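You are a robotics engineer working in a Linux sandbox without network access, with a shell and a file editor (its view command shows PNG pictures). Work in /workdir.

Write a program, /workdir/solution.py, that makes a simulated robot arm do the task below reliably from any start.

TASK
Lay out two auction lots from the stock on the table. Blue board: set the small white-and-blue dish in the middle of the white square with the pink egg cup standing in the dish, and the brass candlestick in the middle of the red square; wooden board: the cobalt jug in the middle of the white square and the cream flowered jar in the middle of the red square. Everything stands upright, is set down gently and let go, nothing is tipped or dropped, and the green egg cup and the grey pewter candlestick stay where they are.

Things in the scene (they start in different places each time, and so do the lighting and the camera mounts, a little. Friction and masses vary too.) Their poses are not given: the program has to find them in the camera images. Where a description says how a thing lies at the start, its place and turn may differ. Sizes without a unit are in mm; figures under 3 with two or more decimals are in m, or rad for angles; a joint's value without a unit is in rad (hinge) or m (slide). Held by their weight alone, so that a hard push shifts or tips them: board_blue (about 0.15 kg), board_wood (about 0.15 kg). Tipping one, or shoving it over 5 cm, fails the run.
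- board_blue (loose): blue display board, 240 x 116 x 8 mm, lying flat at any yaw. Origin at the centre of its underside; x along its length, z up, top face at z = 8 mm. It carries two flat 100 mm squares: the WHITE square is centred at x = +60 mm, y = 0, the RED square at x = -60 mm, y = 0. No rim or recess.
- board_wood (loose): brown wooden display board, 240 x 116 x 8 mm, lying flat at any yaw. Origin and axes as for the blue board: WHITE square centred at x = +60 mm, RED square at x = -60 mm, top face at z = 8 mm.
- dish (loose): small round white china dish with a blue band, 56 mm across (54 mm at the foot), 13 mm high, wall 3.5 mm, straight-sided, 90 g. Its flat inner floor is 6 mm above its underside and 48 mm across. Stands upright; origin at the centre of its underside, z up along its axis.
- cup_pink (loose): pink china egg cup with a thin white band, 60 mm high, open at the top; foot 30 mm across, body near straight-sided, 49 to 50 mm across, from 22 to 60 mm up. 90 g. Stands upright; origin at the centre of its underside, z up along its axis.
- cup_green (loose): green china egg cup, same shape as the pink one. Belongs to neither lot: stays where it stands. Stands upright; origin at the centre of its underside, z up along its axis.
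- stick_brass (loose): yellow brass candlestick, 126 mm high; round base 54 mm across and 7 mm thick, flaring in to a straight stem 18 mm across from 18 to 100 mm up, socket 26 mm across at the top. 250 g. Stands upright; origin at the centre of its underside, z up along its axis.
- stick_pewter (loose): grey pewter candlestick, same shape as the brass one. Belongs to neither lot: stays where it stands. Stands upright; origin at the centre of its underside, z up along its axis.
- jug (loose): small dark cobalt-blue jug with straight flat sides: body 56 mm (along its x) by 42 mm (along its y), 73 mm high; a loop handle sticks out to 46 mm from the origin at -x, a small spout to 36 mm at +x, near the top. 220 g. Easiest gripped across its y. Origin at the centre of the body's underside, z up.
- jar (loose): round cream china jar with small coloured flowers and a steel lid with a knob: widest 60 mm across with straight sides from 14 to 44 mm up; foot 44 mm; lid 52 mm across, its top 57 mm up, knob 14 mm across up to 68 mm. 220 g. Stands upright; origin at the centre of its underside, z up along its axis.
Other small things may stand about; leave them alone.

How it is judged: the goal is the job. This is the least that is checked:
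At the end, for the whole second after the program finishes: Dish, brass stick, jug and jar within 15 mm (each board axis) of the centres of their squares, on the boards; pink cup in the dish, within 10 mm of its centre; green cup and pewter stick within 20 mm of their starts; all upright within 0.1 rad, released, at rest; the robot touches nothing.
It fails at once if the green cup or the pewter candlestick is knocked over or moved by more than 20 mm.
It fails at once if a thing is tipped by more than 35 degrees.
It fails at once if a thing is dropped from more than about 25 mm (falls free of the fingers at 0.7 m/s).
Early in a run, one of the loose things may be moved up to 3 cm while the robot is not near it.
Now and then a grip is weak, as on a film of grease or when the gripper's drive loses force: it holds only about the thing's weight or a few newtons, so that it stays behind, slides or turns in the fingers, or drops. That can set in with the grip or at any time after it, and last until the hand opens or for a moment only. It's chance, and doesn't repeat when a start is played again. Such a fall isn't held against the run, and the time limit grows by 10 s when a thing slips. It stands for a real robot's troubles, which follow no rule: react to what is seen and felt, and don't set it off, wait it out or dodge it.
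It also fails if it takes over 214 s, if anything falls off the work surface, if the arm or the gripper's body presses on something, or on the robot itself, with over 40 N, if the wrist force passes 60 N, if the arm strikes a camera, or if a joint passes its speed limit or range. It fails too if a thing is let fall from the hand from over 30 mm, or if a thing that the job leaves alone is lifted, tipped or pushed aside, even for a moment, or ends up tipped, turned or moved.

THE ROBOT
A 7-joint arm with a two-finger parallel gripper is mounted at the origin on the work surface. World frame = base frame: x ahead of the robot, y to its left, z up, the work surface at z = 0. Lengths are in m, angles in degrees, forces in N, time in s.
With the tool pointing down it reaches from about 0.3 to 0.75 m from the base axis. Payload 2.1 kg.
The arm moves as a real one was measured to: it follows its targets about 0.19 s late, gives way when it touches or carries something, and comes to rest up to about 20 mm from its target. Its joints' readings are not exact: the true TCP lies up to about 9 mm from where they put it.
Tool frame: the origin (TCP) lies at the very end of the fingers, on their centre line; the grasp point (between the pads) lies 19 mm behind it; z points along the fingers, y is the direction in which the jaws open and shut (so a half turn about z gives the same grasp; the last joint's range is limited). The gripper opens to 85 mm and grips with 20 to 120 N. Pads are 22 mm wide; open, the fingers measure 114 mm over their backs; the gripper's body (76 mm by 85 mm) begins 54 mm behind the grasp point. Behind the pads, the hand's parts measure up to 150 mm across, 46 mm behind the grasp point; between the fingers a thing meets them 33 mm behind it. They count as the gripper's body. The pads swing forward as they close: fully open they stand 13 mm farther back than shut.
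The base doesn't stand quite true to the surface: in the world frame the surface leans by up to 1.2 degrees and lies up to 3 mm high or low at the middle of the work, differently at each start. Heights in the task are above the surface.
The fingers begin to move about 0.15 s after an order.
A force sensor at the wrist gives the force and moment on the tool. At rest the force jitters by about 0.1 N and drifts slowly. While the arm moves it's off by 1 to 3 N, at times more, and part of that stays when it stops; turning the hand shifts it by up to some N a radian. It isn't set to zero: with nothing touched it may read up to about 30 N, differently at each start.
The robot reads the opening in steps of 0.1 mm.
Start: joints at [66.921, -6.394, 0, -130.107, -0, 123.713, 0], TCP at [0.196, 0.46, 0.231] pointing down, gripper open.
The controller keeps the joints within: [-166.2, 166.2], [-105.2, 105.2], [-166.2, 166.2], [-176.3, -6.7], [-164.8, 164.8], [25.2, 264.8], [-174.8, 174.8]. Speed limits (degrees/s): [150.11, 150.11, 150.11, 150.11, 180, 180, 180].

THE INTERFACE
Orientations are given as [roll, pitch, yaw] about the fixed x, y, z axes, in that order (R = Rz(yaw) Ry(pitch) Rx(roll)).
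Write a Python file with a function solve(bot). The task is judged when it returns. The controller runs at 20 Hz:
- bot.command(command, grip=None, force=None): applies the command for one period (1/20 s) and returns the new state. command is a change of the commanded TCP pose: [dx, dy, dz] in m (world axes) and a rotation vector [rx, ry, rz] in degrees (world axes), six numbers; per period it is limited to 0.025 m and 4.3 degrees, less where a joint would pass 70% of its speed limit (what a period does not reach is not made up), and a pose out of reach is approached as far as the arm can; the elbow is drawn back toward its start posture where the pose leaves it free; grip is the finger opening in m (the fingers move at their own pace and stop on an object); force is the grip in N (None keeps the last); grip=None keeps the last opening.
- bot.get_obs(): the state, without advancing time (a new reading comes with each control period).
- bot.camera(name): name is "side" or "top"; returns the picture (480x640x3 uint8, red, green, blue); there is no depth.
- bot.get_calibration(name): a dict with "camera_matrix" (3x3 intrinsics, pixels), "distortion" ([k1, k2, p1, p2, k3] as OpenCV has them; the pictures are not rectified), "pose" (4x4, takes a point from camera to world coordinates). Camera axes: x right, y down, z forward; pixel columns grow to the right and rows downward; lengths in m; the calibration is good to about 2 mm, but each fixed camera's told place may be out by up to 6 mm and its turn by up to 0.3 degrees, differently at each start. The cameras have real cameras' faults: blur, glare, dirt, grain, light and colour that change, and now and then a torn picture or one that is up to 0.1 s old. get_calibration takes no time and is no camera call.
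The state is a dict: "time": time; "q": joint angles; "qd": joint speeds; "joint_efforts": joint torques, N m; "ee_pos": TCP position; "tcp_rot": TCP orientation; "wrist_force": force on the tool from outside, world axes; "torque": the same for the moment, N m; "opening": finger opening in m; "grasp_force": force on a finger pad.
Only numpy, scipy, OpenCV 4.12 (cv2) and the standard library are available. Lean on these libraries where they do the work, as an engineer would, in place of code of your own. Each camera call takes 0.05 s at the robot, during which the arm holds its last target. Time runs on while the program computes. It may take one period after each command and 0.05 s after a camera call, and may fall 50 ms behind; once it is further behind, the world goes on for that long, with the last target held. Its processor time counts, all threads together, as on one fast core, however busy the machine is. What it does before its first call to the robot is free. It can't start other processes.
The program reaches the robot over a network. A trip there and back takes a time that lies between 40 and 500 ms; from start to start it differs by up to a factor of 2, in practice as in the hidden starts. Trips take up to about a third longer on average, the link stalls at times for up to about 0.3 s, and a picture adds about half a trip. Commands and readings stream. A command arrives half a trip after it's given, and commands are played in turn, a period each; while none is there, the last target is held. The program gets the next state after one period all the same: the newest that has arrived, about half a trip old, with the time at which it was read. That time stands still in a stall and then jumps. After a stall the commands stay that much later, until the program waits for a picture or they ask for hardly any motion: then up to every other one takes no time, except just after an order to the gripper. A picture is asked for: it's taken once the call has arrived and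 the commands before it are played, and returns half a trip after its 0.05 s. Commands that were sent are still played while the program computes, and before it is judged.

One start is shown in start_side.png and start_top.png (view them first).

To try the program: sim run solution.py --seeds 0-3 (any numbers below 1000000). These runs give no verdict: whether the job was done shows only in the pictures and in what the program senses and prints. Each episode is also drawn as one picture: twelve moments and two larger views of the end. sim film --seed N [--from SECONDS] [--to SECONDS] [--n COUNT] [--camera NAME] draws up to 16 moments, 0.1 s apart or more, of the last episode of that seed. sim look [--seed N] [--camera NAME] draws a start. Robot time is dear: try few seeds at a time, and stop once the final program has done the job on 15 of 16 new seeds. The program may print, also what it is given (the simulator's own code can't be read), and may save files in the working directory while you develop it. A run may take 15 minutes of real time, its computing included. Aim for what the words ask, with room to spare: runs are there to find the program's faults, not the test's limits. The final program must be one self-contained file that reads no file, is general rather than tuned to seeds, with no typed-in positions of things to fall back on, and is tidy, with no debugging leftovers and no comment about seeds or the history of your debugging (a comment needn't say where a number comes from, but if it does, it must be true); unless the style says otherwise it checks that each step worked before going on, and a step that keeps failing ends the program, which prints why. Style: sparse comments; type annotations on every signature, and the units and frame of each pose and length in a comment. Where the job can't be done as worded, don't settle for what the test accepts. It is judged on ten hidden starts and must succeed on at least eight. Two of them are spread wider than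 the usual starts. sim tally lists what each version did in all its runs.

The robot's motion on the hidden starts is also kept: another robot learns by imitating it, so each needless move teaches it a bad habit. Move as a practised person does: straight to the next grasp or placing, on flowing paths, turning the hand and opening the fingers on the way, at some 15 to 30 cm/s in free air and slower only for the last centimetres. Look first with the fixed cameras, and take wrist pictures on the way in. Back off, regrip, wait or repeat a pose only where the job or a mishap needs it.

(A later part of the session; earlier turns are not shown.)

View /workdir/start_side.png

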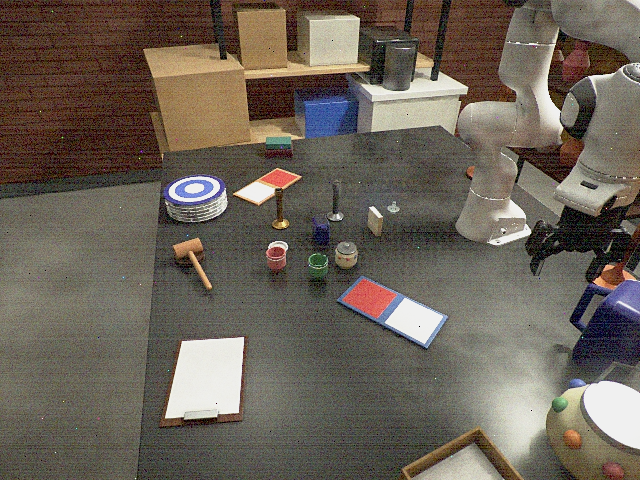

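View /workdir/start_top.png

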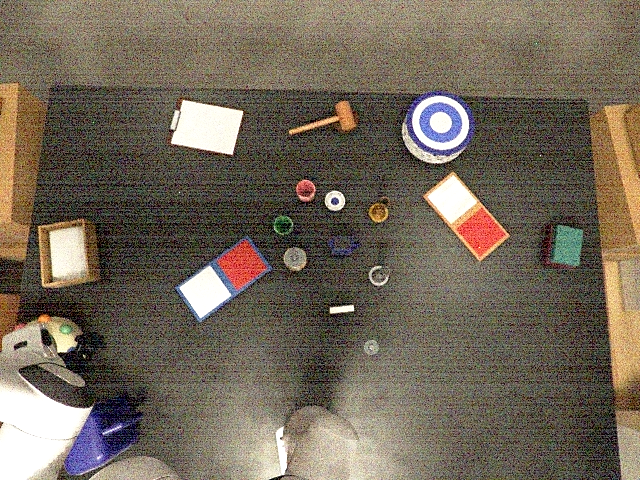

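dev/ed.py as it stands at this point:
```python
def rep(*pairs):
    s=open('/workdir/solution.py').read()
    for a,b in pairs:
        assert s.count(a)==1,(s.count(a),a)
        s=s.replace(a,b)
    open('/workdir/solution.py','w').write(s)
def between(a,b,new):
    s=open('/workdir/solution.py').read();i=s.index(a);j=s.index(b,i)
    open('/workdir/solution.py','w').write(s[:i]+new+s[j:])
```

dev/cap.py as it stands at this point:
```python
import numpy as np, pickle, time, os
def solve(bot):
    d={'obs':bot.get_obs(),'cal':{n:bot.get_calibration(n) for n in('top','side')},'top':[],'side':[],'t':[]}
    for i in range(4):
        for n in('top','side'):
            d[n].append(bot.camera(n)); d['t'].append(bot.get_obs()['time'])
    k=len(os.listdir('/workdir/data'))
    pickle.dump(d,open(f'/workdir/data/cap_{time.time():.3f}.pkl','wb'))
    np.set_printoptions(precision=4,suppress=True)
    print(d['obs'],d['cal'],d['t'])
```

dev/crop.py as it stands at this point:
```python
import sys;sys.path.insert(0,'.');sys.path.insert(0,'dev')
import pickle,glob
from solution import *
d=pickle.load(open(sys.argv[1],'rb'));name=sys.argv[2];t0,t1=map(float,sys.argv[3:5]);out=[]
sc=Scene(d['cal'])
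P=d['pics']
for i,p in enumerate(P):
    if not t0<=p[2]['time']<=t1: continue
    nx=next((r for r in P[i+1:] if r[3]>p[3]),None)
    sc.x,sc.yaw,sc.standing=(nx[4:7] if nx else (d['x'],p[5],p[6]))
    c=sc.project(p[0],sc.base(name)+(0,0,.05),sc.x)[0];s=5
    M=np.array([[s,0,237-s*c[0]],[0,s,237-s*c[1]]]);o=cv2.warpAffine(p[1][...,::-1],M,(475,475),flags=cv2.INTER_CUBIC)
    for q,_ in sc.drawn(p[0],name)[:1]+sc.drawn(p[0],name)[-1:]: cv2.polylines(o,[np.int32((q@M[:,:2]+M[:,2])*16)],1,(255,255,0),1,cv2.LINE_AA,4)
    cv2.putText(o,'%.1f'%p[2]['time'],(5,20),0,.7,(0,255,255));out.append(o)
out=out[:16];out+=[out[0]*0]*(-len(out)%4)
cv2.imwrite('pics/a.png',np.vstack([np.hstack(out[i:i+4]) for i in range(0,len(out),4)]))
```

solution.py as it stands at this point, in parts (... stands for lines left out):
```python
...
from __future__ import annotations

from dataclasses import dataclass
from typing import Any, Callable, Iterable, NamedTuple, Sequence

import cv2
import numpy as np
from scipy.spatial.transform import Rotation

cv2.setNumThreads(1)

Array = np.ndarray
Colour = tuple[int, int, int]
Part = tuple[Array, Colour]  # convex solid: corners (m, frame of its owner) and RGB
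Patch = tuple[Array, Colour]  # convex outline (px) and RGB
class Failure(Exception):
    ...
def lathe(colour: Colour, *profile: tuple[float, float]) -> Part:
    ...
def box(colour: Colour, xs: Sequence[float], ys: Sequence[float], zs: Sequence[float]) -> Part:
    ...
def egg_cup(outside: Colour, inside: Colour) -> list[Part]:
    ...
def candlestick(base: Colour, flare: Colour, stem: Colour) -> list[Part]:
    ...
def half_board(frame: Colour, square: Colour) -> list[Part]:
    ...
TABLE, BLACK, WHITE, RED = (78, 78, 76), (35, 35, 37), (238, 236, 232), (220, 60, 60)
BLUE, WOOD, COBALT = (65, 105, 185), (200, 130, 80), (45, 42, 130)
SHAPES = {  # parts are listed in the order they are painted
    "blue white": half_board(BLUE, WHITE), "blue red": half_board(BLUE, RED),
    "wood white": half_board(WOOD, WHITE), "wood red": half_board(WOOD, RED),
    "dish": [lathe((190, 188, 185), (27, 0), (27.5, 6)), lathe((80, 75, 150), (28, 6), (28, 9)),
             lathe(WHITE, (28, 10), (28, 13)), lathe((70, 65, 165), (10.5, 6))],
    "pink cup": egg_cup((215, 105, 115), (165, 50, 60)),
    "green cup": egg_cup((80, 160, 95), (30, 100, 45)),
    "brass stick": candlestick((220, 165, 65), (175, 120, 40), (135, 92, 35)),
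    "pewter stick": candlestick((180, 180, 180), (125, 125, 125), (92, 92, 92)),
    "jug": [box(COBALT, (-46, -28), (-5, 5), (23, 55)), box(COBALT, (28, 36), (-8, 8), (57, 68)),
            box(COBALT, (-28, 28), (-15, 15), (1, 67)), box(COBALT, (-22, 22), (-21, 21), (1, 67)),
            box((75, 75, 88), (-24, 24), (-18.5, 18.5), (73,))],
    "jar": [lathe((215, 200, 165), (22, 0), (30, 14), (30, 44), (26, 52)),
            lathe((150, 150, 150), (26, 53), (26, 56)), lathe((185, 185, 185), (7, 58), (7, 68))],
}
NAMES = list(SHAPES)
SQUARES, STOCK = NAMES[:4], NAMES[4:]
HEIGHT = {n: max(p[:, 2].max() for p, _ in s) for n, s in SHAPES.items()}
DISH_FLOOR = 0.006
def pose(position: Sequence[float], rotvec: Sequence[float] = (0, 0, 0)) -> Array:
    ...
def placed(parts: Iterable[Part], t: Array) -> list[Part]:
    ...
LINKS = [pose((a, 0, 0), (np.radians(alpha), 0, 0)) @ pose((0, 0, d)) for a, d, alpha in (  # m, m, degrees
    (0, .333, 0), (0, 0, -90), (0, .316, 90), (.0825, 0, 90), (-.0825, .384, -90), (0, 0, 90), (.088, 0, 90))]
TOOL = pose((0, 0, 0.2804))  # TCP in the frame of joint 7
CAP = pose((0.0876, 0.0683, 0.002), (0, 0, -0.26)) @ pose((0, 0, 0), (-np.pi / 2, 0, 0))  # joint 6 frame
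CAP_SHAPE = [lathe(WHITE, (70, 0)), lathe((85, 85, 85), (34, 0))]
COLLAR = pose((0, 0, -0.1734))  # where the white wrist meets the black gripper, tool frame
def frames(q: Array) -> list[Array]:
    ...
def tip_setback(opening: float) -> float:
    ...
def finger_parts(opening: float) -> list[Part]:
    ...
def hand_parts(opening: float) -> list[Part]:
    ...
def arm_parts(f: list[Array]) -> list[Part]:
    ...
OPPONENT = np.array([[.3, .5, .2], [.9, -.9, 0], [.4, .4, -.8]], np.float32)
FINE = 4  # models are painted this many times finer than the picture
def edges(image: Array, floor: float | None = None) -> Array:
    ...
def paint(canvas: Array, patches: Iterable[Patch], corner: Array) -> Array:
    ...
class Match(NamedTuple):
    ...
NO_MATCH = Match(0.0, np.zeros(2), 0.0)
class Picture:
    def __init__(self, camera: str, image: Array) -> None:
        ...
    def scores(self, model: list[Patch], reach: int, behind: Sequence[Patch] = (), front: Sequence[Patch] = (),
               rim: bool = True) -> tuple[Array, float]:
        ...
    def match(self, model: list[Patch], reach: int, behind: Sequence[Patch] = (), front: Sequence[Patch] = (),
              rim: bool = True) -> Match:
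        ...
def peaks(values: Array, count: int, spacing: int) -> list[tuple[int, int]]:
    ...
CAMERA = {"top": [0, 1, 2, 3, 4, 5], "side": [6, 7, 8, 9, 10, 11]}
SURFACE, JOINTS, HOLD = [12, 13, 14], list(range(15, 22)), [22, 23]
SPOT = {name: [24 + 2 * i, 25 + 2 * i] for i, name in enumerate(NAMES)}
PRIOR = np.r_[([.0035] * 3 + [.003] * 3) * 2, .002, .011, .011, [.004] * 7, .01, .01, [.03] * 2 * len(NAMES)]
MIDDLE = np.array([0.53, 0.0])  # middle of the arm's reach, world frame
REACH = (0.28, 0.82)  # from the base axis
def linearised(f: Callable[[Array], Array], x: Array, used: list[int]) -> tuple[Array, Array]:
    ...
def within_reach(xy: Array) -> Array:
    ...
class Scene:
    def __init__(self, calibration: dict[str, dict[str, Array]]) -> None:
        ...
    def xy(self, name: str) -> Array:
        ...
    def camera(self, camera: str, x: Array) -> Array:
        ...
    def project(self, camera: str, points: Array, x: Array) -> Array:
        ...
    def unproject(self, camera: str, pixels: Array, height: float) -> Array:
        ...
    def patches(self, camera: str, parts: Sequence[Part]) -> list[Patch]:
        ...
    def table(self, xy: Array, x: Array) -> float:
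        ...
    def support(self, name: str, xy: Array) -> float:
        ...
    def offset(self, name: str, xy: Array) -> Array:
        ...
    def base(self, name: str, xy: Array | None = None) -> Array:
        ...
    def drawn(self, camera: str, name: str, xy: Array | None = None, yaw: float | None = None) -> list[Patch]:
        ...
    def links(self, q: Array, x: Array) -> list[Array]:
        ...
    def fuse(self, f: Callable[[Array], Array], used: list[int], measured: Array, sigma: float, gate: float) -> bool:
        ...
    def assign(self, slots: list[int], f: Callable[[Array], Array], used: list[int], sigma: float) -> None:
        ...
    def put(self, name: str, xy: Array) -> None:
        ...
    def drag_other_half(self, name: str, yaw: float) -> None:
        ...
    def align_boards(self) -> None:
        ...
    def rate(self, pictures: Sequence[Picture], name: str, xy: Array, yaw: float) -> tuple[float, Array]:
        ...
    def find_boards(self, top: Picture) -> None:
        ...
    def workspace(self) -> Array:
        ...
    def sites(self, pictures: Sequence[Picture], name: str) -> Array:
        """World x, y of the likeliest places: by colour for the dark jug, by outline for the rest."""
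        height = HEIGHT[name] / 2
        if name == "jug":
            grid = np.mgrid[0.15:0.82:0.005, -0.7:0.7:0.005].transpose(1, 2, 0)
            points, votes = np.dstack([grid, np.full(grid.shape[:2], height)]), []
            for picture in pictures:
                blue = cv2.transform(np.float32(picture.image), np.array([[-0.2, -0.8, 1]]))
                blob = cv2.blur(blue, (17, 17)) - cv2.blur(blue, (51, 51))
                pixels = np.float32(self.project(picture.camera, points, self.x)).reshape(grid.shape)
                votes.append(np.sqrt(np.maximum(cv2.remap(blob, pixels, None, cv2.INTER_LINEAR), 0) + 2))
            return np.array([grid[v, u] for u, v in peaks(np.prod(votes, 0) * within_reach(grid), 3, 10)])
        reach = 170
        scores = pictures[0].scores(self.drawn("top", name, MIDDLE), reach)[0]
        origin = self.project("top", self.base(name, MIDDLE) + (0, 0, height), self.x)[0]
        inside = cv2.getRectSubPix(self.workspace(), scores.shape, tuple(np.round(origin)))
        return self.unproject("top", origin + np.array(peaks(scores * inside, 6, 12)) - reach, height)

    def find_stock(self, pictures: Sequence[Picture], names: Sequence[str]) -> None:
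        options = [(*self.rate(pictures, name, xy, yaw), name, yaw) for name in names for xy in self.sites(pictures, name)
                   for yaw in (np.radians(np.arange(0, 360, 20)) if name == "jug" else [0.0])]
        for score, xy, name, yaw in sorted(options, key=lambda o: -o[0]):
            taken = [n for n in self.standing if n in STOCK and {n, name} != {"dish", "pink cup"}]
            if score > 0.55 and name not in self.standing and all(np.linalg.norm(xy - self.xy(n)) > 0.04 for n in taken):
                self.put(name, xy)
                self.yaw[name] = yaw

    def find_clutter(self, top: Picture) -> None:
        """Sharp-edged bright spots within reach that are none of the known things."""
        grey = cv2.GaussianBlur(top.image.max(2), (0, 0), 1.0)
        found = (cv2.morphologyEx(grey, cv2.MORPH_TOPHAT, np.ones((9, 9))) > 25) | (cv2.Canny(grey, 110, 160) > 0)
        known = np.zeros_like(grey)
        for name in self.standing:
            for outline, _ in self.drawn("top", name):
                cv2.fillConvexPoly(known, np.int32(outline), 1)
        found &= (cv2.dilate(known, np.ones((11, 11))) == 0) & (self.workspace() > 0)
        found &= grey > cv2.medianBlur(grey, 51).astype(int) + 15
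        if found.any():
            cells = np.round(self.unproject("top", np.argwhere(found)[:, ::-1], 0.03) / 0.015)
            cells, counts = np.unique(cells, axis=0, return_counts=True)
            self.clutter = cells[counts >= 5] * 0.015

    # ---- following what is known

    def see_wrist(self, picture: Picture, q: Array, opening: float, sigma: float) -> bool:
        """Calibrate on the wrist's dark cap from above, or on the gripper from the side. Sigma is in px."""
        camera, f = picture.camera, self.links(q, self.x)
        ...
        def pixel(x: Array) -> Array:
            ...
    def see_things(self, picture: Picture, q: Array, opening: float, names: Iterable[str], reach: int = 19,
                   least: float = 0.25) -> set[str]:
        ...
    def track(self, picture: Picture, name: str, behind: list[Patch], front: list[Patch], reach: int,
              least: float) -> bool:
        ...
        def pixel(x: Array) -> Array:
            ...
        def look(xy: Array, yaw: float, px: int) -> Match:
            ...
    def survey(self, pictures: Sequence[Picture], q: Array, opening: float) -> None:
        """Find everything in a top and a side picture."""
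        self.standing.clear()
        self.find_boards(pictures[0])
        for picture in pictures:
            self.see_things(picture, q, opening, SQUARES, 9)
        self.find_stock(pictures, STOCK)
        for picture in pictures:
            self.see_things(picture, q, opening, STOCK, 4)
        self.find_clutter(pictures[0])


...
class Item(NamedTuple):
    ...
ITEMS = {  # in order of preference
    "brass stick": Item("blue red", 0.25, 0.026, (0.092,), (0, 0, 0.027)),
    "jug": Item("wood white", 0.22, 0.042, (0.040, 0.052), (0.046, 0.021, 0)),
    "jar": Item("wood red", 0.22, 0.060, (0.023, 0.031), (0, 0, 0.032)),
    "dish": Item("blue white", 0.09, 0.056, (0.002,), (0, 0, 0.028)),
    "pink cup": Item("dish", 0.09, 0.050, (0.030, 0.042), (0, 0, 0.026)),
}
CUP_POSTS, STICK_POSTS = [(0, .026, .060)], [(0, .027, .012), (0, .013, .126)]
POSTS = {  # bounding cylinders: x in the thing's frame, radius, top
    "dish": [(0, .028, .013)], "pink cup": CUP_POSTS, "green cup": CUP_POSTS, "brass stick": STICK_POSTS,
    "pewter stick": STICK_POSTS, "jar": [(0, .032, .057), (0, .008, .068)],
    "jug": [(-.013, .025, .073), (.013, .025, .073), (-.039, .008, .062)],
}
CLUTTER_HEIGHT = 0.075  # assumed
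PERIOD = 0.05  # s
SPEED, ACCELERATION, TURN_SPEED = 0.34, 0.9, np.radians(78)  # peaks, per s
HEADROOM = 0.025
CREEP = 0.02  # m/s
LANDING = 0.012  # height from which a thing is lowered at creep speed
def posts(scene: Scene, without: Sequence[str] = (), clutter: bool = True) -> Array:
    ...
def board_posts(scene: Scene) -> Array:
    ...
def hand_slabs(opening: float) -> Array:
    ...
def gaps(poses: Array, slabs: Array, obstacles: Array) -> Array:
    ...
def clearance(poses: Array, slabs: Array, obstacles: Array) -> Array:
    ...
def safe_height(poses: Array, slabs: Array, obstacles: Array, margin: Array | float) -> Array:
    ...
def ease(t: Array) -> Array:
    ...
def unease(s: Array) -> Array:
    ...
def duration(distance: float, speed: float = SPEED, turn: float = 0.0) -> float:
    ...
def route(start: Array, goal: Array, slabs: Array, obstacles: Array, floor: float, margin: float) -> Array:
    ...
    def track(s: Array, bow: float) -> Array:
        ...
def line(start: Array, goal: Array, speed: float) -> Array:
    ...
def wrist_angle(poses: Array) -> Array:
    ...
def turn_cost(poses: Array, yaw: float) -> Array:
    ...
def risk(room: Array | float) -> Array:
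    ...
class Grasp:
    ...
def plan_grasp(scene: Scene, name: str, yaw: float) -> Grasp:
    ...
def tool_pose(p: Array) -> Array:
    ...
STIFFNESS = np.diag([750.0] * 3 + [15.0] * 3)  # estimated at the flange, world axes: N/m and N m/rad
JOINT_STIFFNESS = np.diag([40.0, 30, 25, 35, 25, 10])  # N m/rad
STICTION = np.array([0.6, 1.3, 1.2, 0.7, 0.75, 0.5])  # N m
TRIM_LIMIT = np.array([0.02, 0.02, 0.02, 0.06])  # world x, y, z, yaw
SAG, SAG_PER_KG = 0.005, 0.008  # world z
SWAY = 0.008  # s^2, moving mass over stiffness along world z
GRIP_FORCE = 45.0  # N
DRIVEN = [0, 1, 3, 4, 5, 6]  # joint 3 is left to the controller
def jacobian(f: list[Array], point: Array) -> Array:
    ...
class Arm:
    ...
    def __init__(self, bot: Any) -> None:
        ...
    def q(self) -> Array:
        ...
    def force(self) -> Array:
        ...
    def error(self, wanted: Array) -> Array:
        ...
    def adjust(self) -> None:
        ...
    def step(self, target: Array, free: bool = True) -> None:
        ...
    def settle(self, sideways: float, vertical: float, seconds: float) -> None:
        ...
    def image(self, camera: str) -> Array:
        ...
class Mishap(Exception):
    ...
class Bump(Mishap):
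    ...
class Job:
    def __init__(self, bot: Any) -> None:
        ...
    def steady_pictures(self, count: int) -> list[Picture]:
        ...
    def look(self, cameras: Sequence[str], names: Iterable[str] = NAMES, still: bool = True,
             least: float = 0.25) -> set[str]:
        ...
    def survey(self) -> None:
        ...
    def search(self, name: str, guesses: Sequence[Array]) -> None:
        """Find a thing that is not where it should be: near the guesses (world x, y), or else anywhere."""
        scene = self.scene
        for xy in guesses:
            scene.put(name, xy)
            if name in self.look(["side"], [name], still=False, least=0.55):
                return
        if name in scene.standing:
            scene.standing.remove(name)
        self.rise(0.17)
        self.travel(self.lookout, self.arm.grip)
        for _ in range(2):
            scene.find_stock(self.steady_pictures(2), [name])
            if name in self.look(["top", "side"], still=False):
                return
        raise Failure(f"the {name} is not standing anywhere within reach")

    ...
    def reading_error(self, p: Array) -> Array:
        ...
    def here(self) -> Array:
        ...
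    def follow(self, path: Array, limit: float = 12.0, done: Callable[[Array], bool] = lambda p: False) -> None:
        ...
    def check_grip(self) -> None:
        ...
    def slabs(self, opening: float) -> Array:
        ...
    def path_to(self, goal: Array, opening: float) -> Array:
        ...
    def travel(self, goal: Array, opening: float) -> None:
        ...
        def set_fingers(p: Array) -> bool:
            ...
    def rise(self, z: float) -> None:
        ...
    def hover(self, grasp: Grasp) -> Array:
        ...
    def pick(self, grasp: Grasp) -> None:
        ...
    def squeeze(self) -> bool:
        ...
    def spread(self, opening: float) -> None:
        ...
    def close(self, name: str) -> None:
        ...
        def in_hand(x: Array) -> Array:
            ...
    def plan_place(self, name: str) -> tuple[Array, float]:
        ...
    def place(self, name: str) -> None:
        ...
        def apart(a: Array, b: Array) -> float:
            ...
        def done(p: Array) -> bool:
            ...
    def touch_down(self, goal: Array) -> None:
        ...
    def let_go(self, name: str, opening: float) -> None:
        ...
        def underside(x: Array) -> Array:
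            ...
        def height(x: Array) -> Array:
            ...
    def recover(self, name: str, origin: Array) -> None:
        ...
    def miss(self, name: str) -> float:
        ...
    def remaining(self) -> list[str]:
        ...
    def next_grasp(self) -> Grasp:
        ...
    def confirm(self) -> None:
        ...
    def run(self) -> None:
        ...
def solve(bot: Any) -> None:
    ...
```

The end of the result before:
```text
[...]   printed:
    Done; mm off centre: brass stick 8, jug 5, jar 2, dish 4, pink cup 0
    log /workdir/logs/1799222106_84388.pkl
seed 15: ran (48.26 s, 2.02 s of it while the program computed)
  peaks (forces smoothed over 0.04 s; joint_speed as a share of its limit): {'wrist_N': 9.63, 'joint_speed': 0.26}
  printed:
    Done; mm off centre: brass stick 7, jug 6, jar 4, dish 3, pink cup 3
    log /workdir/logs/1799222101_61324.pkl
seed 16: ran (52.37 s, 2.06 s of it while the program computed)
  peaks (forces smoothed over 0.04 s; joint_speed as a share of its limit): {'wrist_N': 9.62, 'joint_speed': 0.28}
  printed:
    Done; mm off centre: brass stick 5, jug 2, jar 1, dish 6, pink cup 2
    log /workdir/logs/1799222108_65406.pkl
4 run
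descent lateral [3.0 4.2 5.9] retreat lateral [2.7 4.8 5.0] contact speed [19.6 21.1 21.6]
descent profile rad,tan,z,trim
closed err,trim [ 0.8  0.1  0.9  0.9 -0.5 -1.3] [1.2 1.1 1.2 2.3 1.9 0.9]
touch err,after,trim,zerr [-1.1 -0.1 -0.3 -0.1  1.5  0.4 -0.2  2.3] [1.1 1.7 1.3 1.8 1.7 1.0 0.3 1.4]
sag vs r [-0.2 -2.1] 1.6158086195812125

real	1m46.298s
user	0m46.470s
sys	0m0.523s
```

```bash
cd /workdir; python3 - <<'E'
import sys;sys.path.insert(0,'dev')
from ed import *
between("    def find_stock(","    def find_clutter(",'''    def find_stock(self, pictures: Sequence[Picture], names: Sequence[str]) -> None:
        """Share out the likely places among the named things so that they fit best together."""
        sites, fits = [], {}
        for row, name in enumerate(names):
            taken = [self.xy(n) for n in self.standing if n in STOCK and (n, name) != ("dish", "pink cup")]
            yaws = np.radians(np.arange(0, 360, 20)) if name == "jug" else [0.0]
            for guess in self.sites(pictures, name):
                score, xy, yaw = max(((*self.rate(pictures, name, guess, a), a) for a in yaws), key=lambda fit: fit[0])
                if score < 0.7 or any(np.linalg.norm(xy - other) < 0.03 for other in [*taken, *self.clutter]):
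                    continue
                column = next((i for i, site in enumerate(sites) if np.linalg.norm(xy - site) < 0.04), len(sites))
                if column == len(sites):
                    sites.append(xy)
                if score > fits.get((row, column), (0,))[0]:
                    fits[row, column] = score, xy, yaw
        table = np.zeros((len(names), len(sites)))
        for cell, fit in fits.items():
            table[cell] = fit[0]
        for row, column in zip(*linear_sum_assignment(table, maximize=True)):
            if table[row, column]:
                _, xy, self.yaw[names[row]] = fits[row, column]
                self.put(names[row], xy)

''')
rep(("from scipy.spatial","from scipy.optimize import linear_sum_assignment\nfrom scipy.spatial"),
("        self.standing.clear()\n","        self.standing, self.clutter = [], np.zeros((0, 2))\n"),("least=0.55","least=0.6"))
E
sed -i 's/range(4)/range(2)/; /print/d' dev/cap.py; sed -i 's#data/cap_#data/new_#' dev/cap.py
sim run dev/cap.py --seeds 100-129 | tail -1
cat > dev/t6.py <<'E'
import sys;sys.path.insert(0,'.');sys.path.insert(0,'dev')
import pickle,glob,time
from solution import *
np.set_printoptions(precision=0,suppress=True,linewidth=200)
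out=[]
for i,f in enumerate(sorted(glob.glob('data/new*'))+sorted(glob.glob('data/cap*'))):
    d=pickle.load(open(f,'rb'));q=np.radians(d['obs']['q']);t=time.process_time()
    pics=[Picture(n,np.uint8(np.mean(d[n][:2],0))) for n in('top','side')]
    sc=Scene(d['cal']);sc.survey(pics,q,.085);t=time.process_time()-t
    o=cv2.resize(pics[0].image[130:380,110:530,::-1],None,fx=1.15,fy=1.15)
    for n in sc.standing:cv2.putText(o,n[:3]+(n[5] if n in SQUARES else ''),tuple(np.int32((sc.project('top',sc.base(n),sc.x)[0]-(104,130))*1.15)),0,.4,(0,255,255) if n in STOCK else(0,0,0))
    out.append(o);miss=set(NAMES)-set(sc.standing)
    low=min((pics[0].match(sc.drawn('top',n),3).score,n) for n in sc.standing)
    r=[np.linalg.norm(sc.xy(n))*1e3 for n in sc.standing];todo=list(ITEMS);rooms=[]
    while todo and not miss:
        gs=[plan_grasp(sc,n,1.) for n in todo if ITEMS[n].goal not in todo];g=next((g for g in gs if g.room>.012),max(gs,key=lambda g:g.room))
        rooms.append('%s %.0f/%.0f'%(g.name[:3],g.room*1e3,(g.opening-ITEMS[g.name].width)*500));todo.remove(g.name);sc.x[SPOT[g.name]]=sc.xy(ITEMS[g.name].goal)
    print(i,'%.1fs'%t,miss or '','low %.2f %s'%low,'r %.0f-%.0f'%(min(r),max(r)),len(sc.clutter),rooms)
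out=out[:30]+[out[0]*0]*2
cv2.imwrite('pics/a.png',np.vstack([np.hstack(out[i:i+4]) for i in range(0,32,4)]))
E
python3 dev/t6.py
cat > dev/err.py <<'E'
import sys;sys.path.insert(0,'.')
import pickle,glob
from solution import *
np.set_printoptions(precision=1,suppress=True,linewidth=200)
R={n:[] for n in ITEMS}
for f in sorted(glob.glob('logs/*'))[-int(sys.argv[1]):]:
    d=pickle.load(open(f,'rb'));x=d['x']
    for n,it in ITEMS.items():
        p=x[SPOT[n]];e=(p-x[SPOT[it.goal]])*1e3;u=p/np.linalg.norm(p);R[n].append([e@u,e@[-u[1],u[0]],e[0],e[1]])
for n in R:print(n,np.mean(R[n],0),np.std(R[n],0),np.abs(R[n]).max(0))
E
python3 dev/err.py 12
```

View /workdir/pics/a.png

```text
30 run
0 1.8s  low 0.72 jug r 445-702 124 ['bra 52/16', 'jug 32/16', 'jar 26/13', 'dis 22/15', 'pin 67/16']
1 1.6s  low 0.57 jar r 477-690 102 ['bra 29/16', 'jug 87/16', 'jar 20/13', 'dis 47/15', 'pin 37/16']
2 1.5s  low 0.64 jug r 440-686 123 ['bra 51/16', 'jug 31/16', 'jar 52/13', 'dis 100/15', 'pin 72/16']
3 1.4s  low 0.79 jug r 444-679 83 ['bra 32/16', 'jug 36/16', 'jar 30/13', 'dis 22/15', 'pin 71/16']
4 1.3s  low 0.71 jug r 452-730 159 ['bra 66/16', 'jug 34/16', 'jar 26/13', 'dis 26/15', 'pin 28/16']
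5 1.4s  low 0.68 jug r 462-690 95 ['bra 34/16', 'jug 29/16', 'jar 25/13', 'dis 30/15', 'pin 100/16']
6 1.5s  low 0.65 jug r 482-710 111 ['bra 33/16', 'jug 49/16', 'jar 24/13', 'dis 43/15', 'pin 60/16']
7 1.2s  low 0.77 jug r 482-626 130 ['bra 27/16', 'jug 29/16', 'jar 22/13', 'dis 60/15', 'pin 25/16']
8 1.6s  low 0.54 jar r 428-695 92 ['bra 68/16', 'jug 28/16', 'jar 40/13', 'dis 100/15', 'pin 27/16']
9 1.4s  low 0.61 blue white r 452-706 111 ['bra 80/16', 'jug 42/16', 'jar 69/13', 'dis 66/15', 'pin 51/16']
10 1.4s  low 0.71 jug r 429-684 139 ['bra 79/16', 'jug 30/16', 'jar 39/13', 'dis 17/15', 'pin 100/16']
11 1.4s  low 0.78 brass stick r 439-704 107 ['bra 80/16', 'jug 36/16', 'jar 57/13', 'dis 31/15', 'pin 100/16']
12 1.4s  low 0.54 jug r 461-708 99 ['bra 44/16', 'jug 38/16', 'jar 30/13', 'dis 42/15', 'pin 65/16']
13 1.3s  low 0.68 jug r 434-698 107 ['bra 55/16', 'jug 30/16', 'jar 40/13', 'dis 100/15', 'pin 36/16']
14 1.7s  low 0.80 jug r 401-724 119 ['bra 65/16', 'jug 50/16', 'jar 25/13', 'dis 47/15', 'pin 23/16']
15 1.9s  low 0.49 jug r 428-696 81 ['bra 66/16', 'jug 35/16', 'jar 47/13', 'dis 24/15', 'pin 40/16']
16 1.4s  low 0.60 jug r 437-717 86 ['bra 36/16', 'jug 39/16', 'jar 38/13', 'dis 31/15', 'pin 84/16']
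17 1.5s  low 0.51 jug r 451-713 104 ['bra 37/16', 'jug 41/16', 'jar 100/13', 'dis 100/15', 'pin 81/16']
18 1.8s  low 0.68 wood white r 444-698 81 ['bra 63/16', 'jug 25/16', 'jar 26/13', 'dis 74/15', 'pin 66/16']
19 2.0s  low 0.78 jug r 450-676 120 ['bra 50/16', 'jug 41/16', 'jar 24/13', 'dis 70/15', 'pin 59/16']
20 1.9s  low 0.46 jug r 413-696 98 ['bra 24/16', 'jar 15/13', 'jug 33/16', 'dis 28/15', 'pin 100/16']
21 1.9s {'jug'} low 0.76 pewter stick r 484-739 109 []
22 1.8s  low 0.58 jug r 489-680 98 ['bra 32/16', 'jug 31/16', 'jar 27/13', 'dis 80/15', 'pin 36/16']
23 1.9s  low 0.42 jug r 454-688 99 ['bra 24/16', 'jug 39/16', 'jar 22/13', 'dis 20/15', 'pin 64/16']
24 1.8s  low 0.69 jug r 454-699 108 ['bra 34/16', 'jug 35/16', 'jar 94/13', 'dis 21/15', 'pin 40/16']
25 1.7s  low 0.45 jug r 451-766 96 ['bra 49/16', 'jug 50/16', 'jar 51/13', 'dis 28/15', 'pin 58/16']
26 1.7s  low 0.47 jar r 441-720 83 ['bra 32/16', 'jug 64/16', 'jar 51/13', 'dis 11/12', 'pin 25/16']
27 1.7s  low 0.65 jar r 438-685 93 ['bra 59/16', 'jug 34/16', 'jar 26/13', 'dis 87/15', 'pin 100/16']
28 1.7s  low 0.78 jug r 445-689 130 ['bra 33/16', 'jug 78/16', 'jar 91/13', 'dis 18/15', 'pin 26/16']
29 1.7s  low 0.75 brass stick r 455-671 111 ['bra 54/16', 'jug 48/16', 'jar 25/13', 'dis 27/15', 'pin 44/16']
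30 1.7s  low 0.80 jug r 411-686 109 ['bra 48/16', 'jug 17/16', 'jar 26/13', 'dis 47/15', 'pin 27/16']
31 1.8s  low 0.72 jar r 442-708 114 ['bra 66/16', 'jug 37/16', 'jar 38/13', 'dis 46/15', 'pin 49/16']
32 1.4s  low 0.53 jug r 490-697 116 ['bra 25/16', 'jug 35/16', 'jar 57/13', 'dis 26/15', 'pin 100/16']
33 1.8s  low 0.67 wood white r 509-739 92 ['bra 57/16', 'jug 51/16', 'jar 19/13', 'dis 57/15', 'pin 53/16']
34 1.4s  low 0.67 jug r 463-702 107 ['bra 30/16', 'jug 85/16', 'jar 30/13', 'dis 38/15', 'pin 23/16']
35 1.5s  low 0.77 jug r 457-726 135 ['bra 88/16', 'jug 89/16', 'jar 26/13', 'dis 23/15', 'pin 67/16']
36 1.8s  low 0.39 jug r 448-713 117 ['bra 33/16', 'jug 100/16', 'jar 25/13', 'dis 60/15', 'pin 100/16']
37 1.8s  low 0.69 jar r 434-699 105 ['bra 34/16', 'jug 61/16', 'jar 21/13', 'dis 21/15', 'pin 27/16']
38 2.0s  low 0.70 jug r 458-661 106 ['bra 79/16', 'jug 31/16', 'jar 27/13', 'dis 71/15', 'pin 24/16']
39 1.7s  low 0.48 wood white r 462-666 83 ['bra 32/16', 'jug 29/16', 'jar 77/13', 'dis 20/15', 'pin 28/16']
40 1.2s  low 0.53 jug r 431-717 135 ['bra 21/16', 'jug 30/16', 'jar 28/13', 'dis 20/15', 'pin 94/16']
41 1.6s  low 0.62 wood white r 469-674 46 ['bra 32/16', 'jug 44/16', 'jar 31/13', 'dis 75/15', 'pin 80/16']
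brass stick [-0.7  3.   0.1  2. ] [2.8 3.4 3.3 3.8] [4.7 7.4 7.1 7.8]
jug [-0.9  2.1  1.   1.4] [2.6 3.8 2.8 3.9] [4.2 8.  6.4 7.6]
jar [-0.   0.8  0.5  0.6] [1.7 2.4 1.5 2.6] [3.9 5.8 3.4 5.6]
dish [-0.   1.3  2.   2.3] [3.1 3.7 2.4 3.1] [5.9 6.6 6.4 8. ]
pink cup [-0.4  0.1  1.3 -0.2] [0.8 2.9 1.  2.6] [2.1 4.2 3.  3.7]
```

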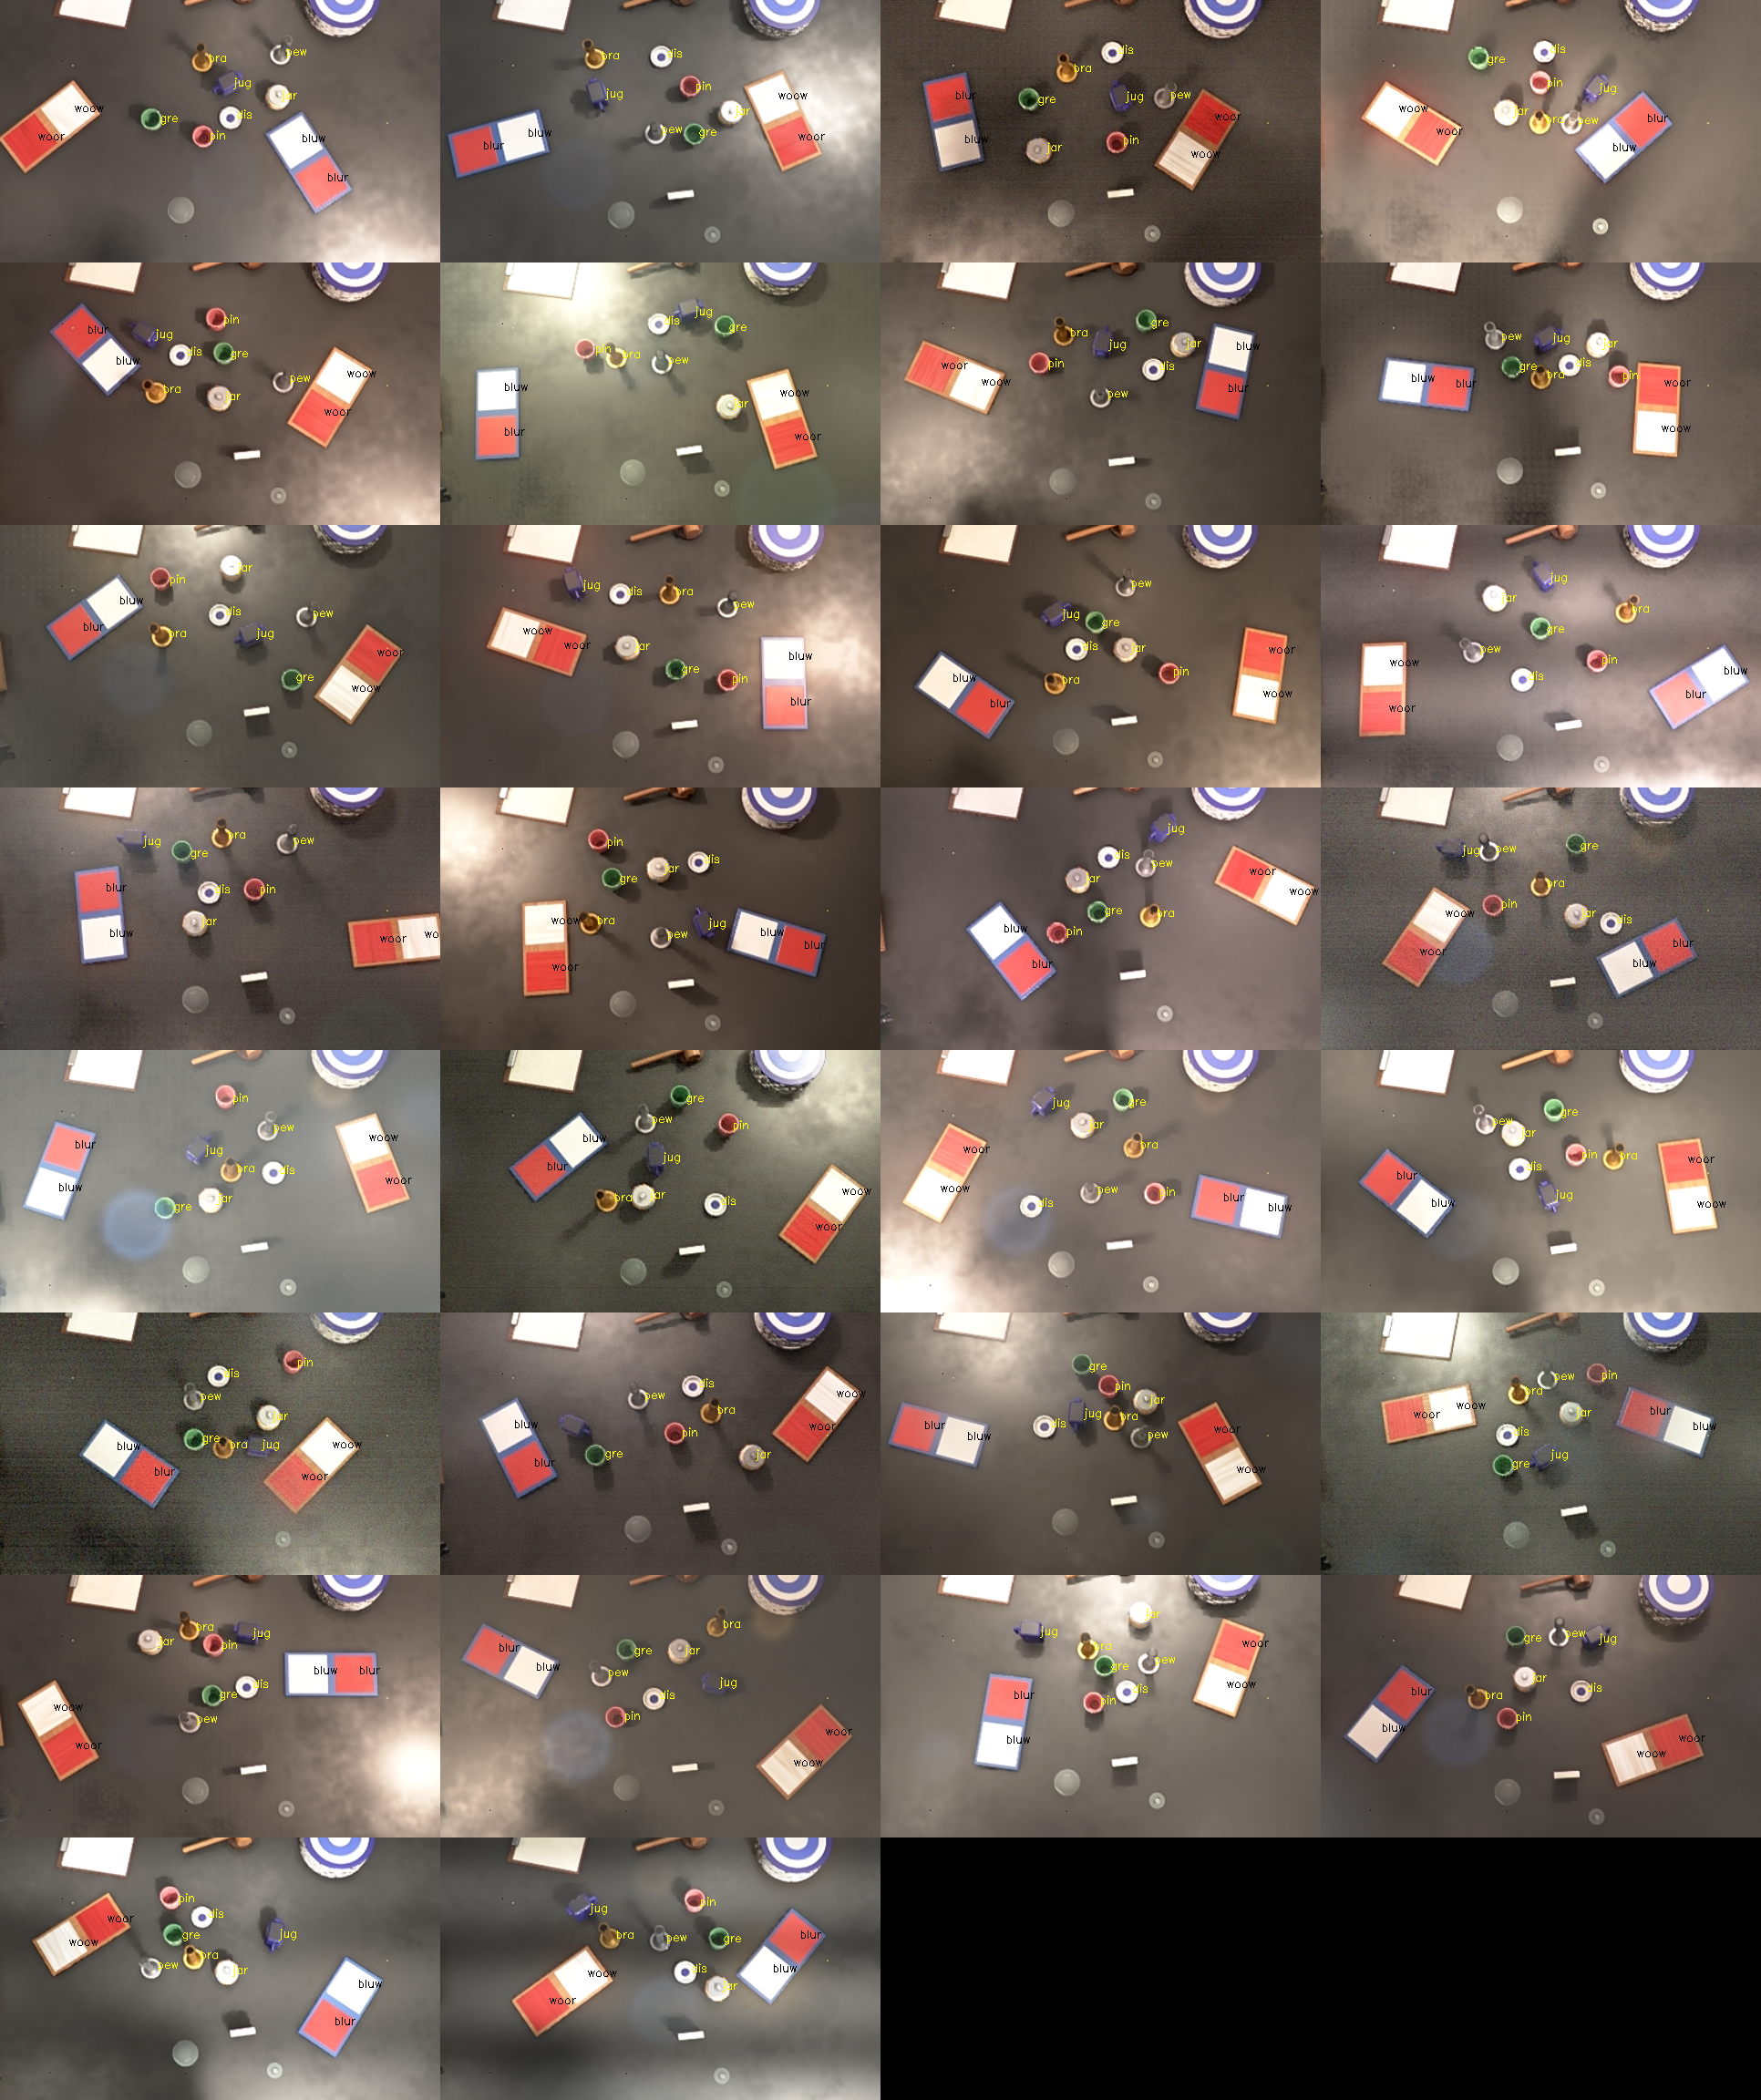

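```bash
cd /workdir; python3 - <<'E'
import sys;sys.path.insert(0,'dev')
from ed import *
rep(("""                blob = cv2.blur(blue""","""                level = float(np.median(blue))
                for square in SQUARES[:2]:
                    cv2.fillConvexPoly(blue, np.int32(np.round(self.drawn(picture.camera, square)[0][0])), level)
                blue = np.maximum(blue, level - 10)
                blob = cv2.blur(blue"""),
("peaks(np.prod(votes, 0) * within_reach(grid), 3, 10)","peaks(np.prod(votes, 0) * within_reach(grid), 2, 10)"))
E
cat > dev/t7.py <<'E'
import sys;sys.path.insert(0,'.')
import pickle,glob
from solution import *
np.set_printoptions(precision=2,suppress=True,linewidth=200)
for i,f in enumerate(sorted(glob.glob('data/new*'))+sorted(glob.glob('data/cap*'))):
    d=pickle.load(open(f,'rb'));q=np.radians(d['obs']['q'])
    pics=[Picture(n,np.uint8(np.mean(d[n][:2],0))) for n in('top','side')]
    sc=Scene(d['cal']);sc.find_boards(pics[0])
    for p in pics:sc.see_things(p,q,.085,SQUARES,9)
    o=[]
    for g in sc.sites(pics,'jug'):
        s,xy=max((sc.rate(pics,'jug',g,a) for a in np.radians(np.arange(0,360,20))),key=lambda a:a[0]);o.append('%.2f (%.0f mm)'%(s,np.linalg.norm(xy-g)*1e3))
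    print(i,o)
E
python3 dev/t7.py
```

```text
0 ['1.10 (11 mm)', '0.28 (15 mm)']
1 ['1.13 (9 mm)', '0.26 (20 mm)']
2 ['1.05 (9 mm)', '0.14 (16 mm)']
3 ['1.25 (18 mm)', '0.29 (0 mm)']
4 ['1.13 (12 mm)', '0.26 (18 mm)']
5 ['1.21 (11 mm)', '0.33 (14 mm)']
6 ['1.04 (14 mm)', '0.09 (23 mm)']
7 ['1.08 (13 mm)', '0.18 (19 mm)']
8 ['1.05 (12 mm)', '0.25 (0 mm)']
9 ['1.18 (9 mm)', '0.30 (21 mm)']
10 ['1.18 (10 mm)', '0.37 (19 mm)']
11 ['1.25 (11 mm)', '0.25 (20 mm)']
12 ['0.95 (8 mm)', '0.11 (0 mm)']
13 ['1.12 (17 mm)', '0.36 (20 mm)']
14 ['1.08 (11 mm)', '0.27 (19 mm)']
15 ['0.93 (4 mm)', '0.14 (0 mm)']
16 ['1.17 (12 mm)', '0.35 (12 mm)']
17 ['0.93 (8 mm)', '0.21 (18 mm)']
18 ['1.33 (19 mm)', '0.49 (18 mm)']
19 ['1.17 (10 mm)', '0.27 (15 mm)']
20 ['0.72 (14 mm)', '0.39 (18 mm)']
21 ['0.39 (18 mm)', '0.29 (20 mm)']
22 ['1.14 (6 mm)', '0.19 (8 mm)']
23 ['0.93 (14 mm)', '0.46 (15 mm)']
24 ['1.02 (10 mm)', '0.35 (17 mm)']
25 ['1.00 (16 mm)', '0.50 (17 mm)']
26 ['1.02 (6 mm)', '0.29 (9 mm)']
27 ['1.15 (5 mm)', '0.14 (14 mm)']
28 ['1.07 (10 mm)', '0.25 (17 mm)']
29 ['0.94 (17 mm)', '0.31 (6 mm)']
30 ['1.22 (14 mm)', '0.37 (19 mm)']
31 ['1.34 (10 mm)', '0.34 (8 mm)']
32 ['1.10 (16 mm)', '0.55 (14 mm)']
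33 ['1.21 (8 mm)', '0.19 (19 mm)']
34 ['1.15 (12 mm)', '0.46 (16 mm)']
35 ['1.08 (6 mm)', '0.39 (4 mm)']
36 ['0.87 (8 mm)', '0.23 (20 mm)']
37 ['1.27 (14 mm)', '0.42 (18 mm)']
38 ['1.03 (14 mm)', '0.22 (18 mm)']
39 ['1.04 (17 mm)', '0.60 (18 mm)']
40 ['0.93 (8 mm)', '0.23 (17 mm)']
41 ['1.14 (13 mm)', '0.22 (16 mm)']
```

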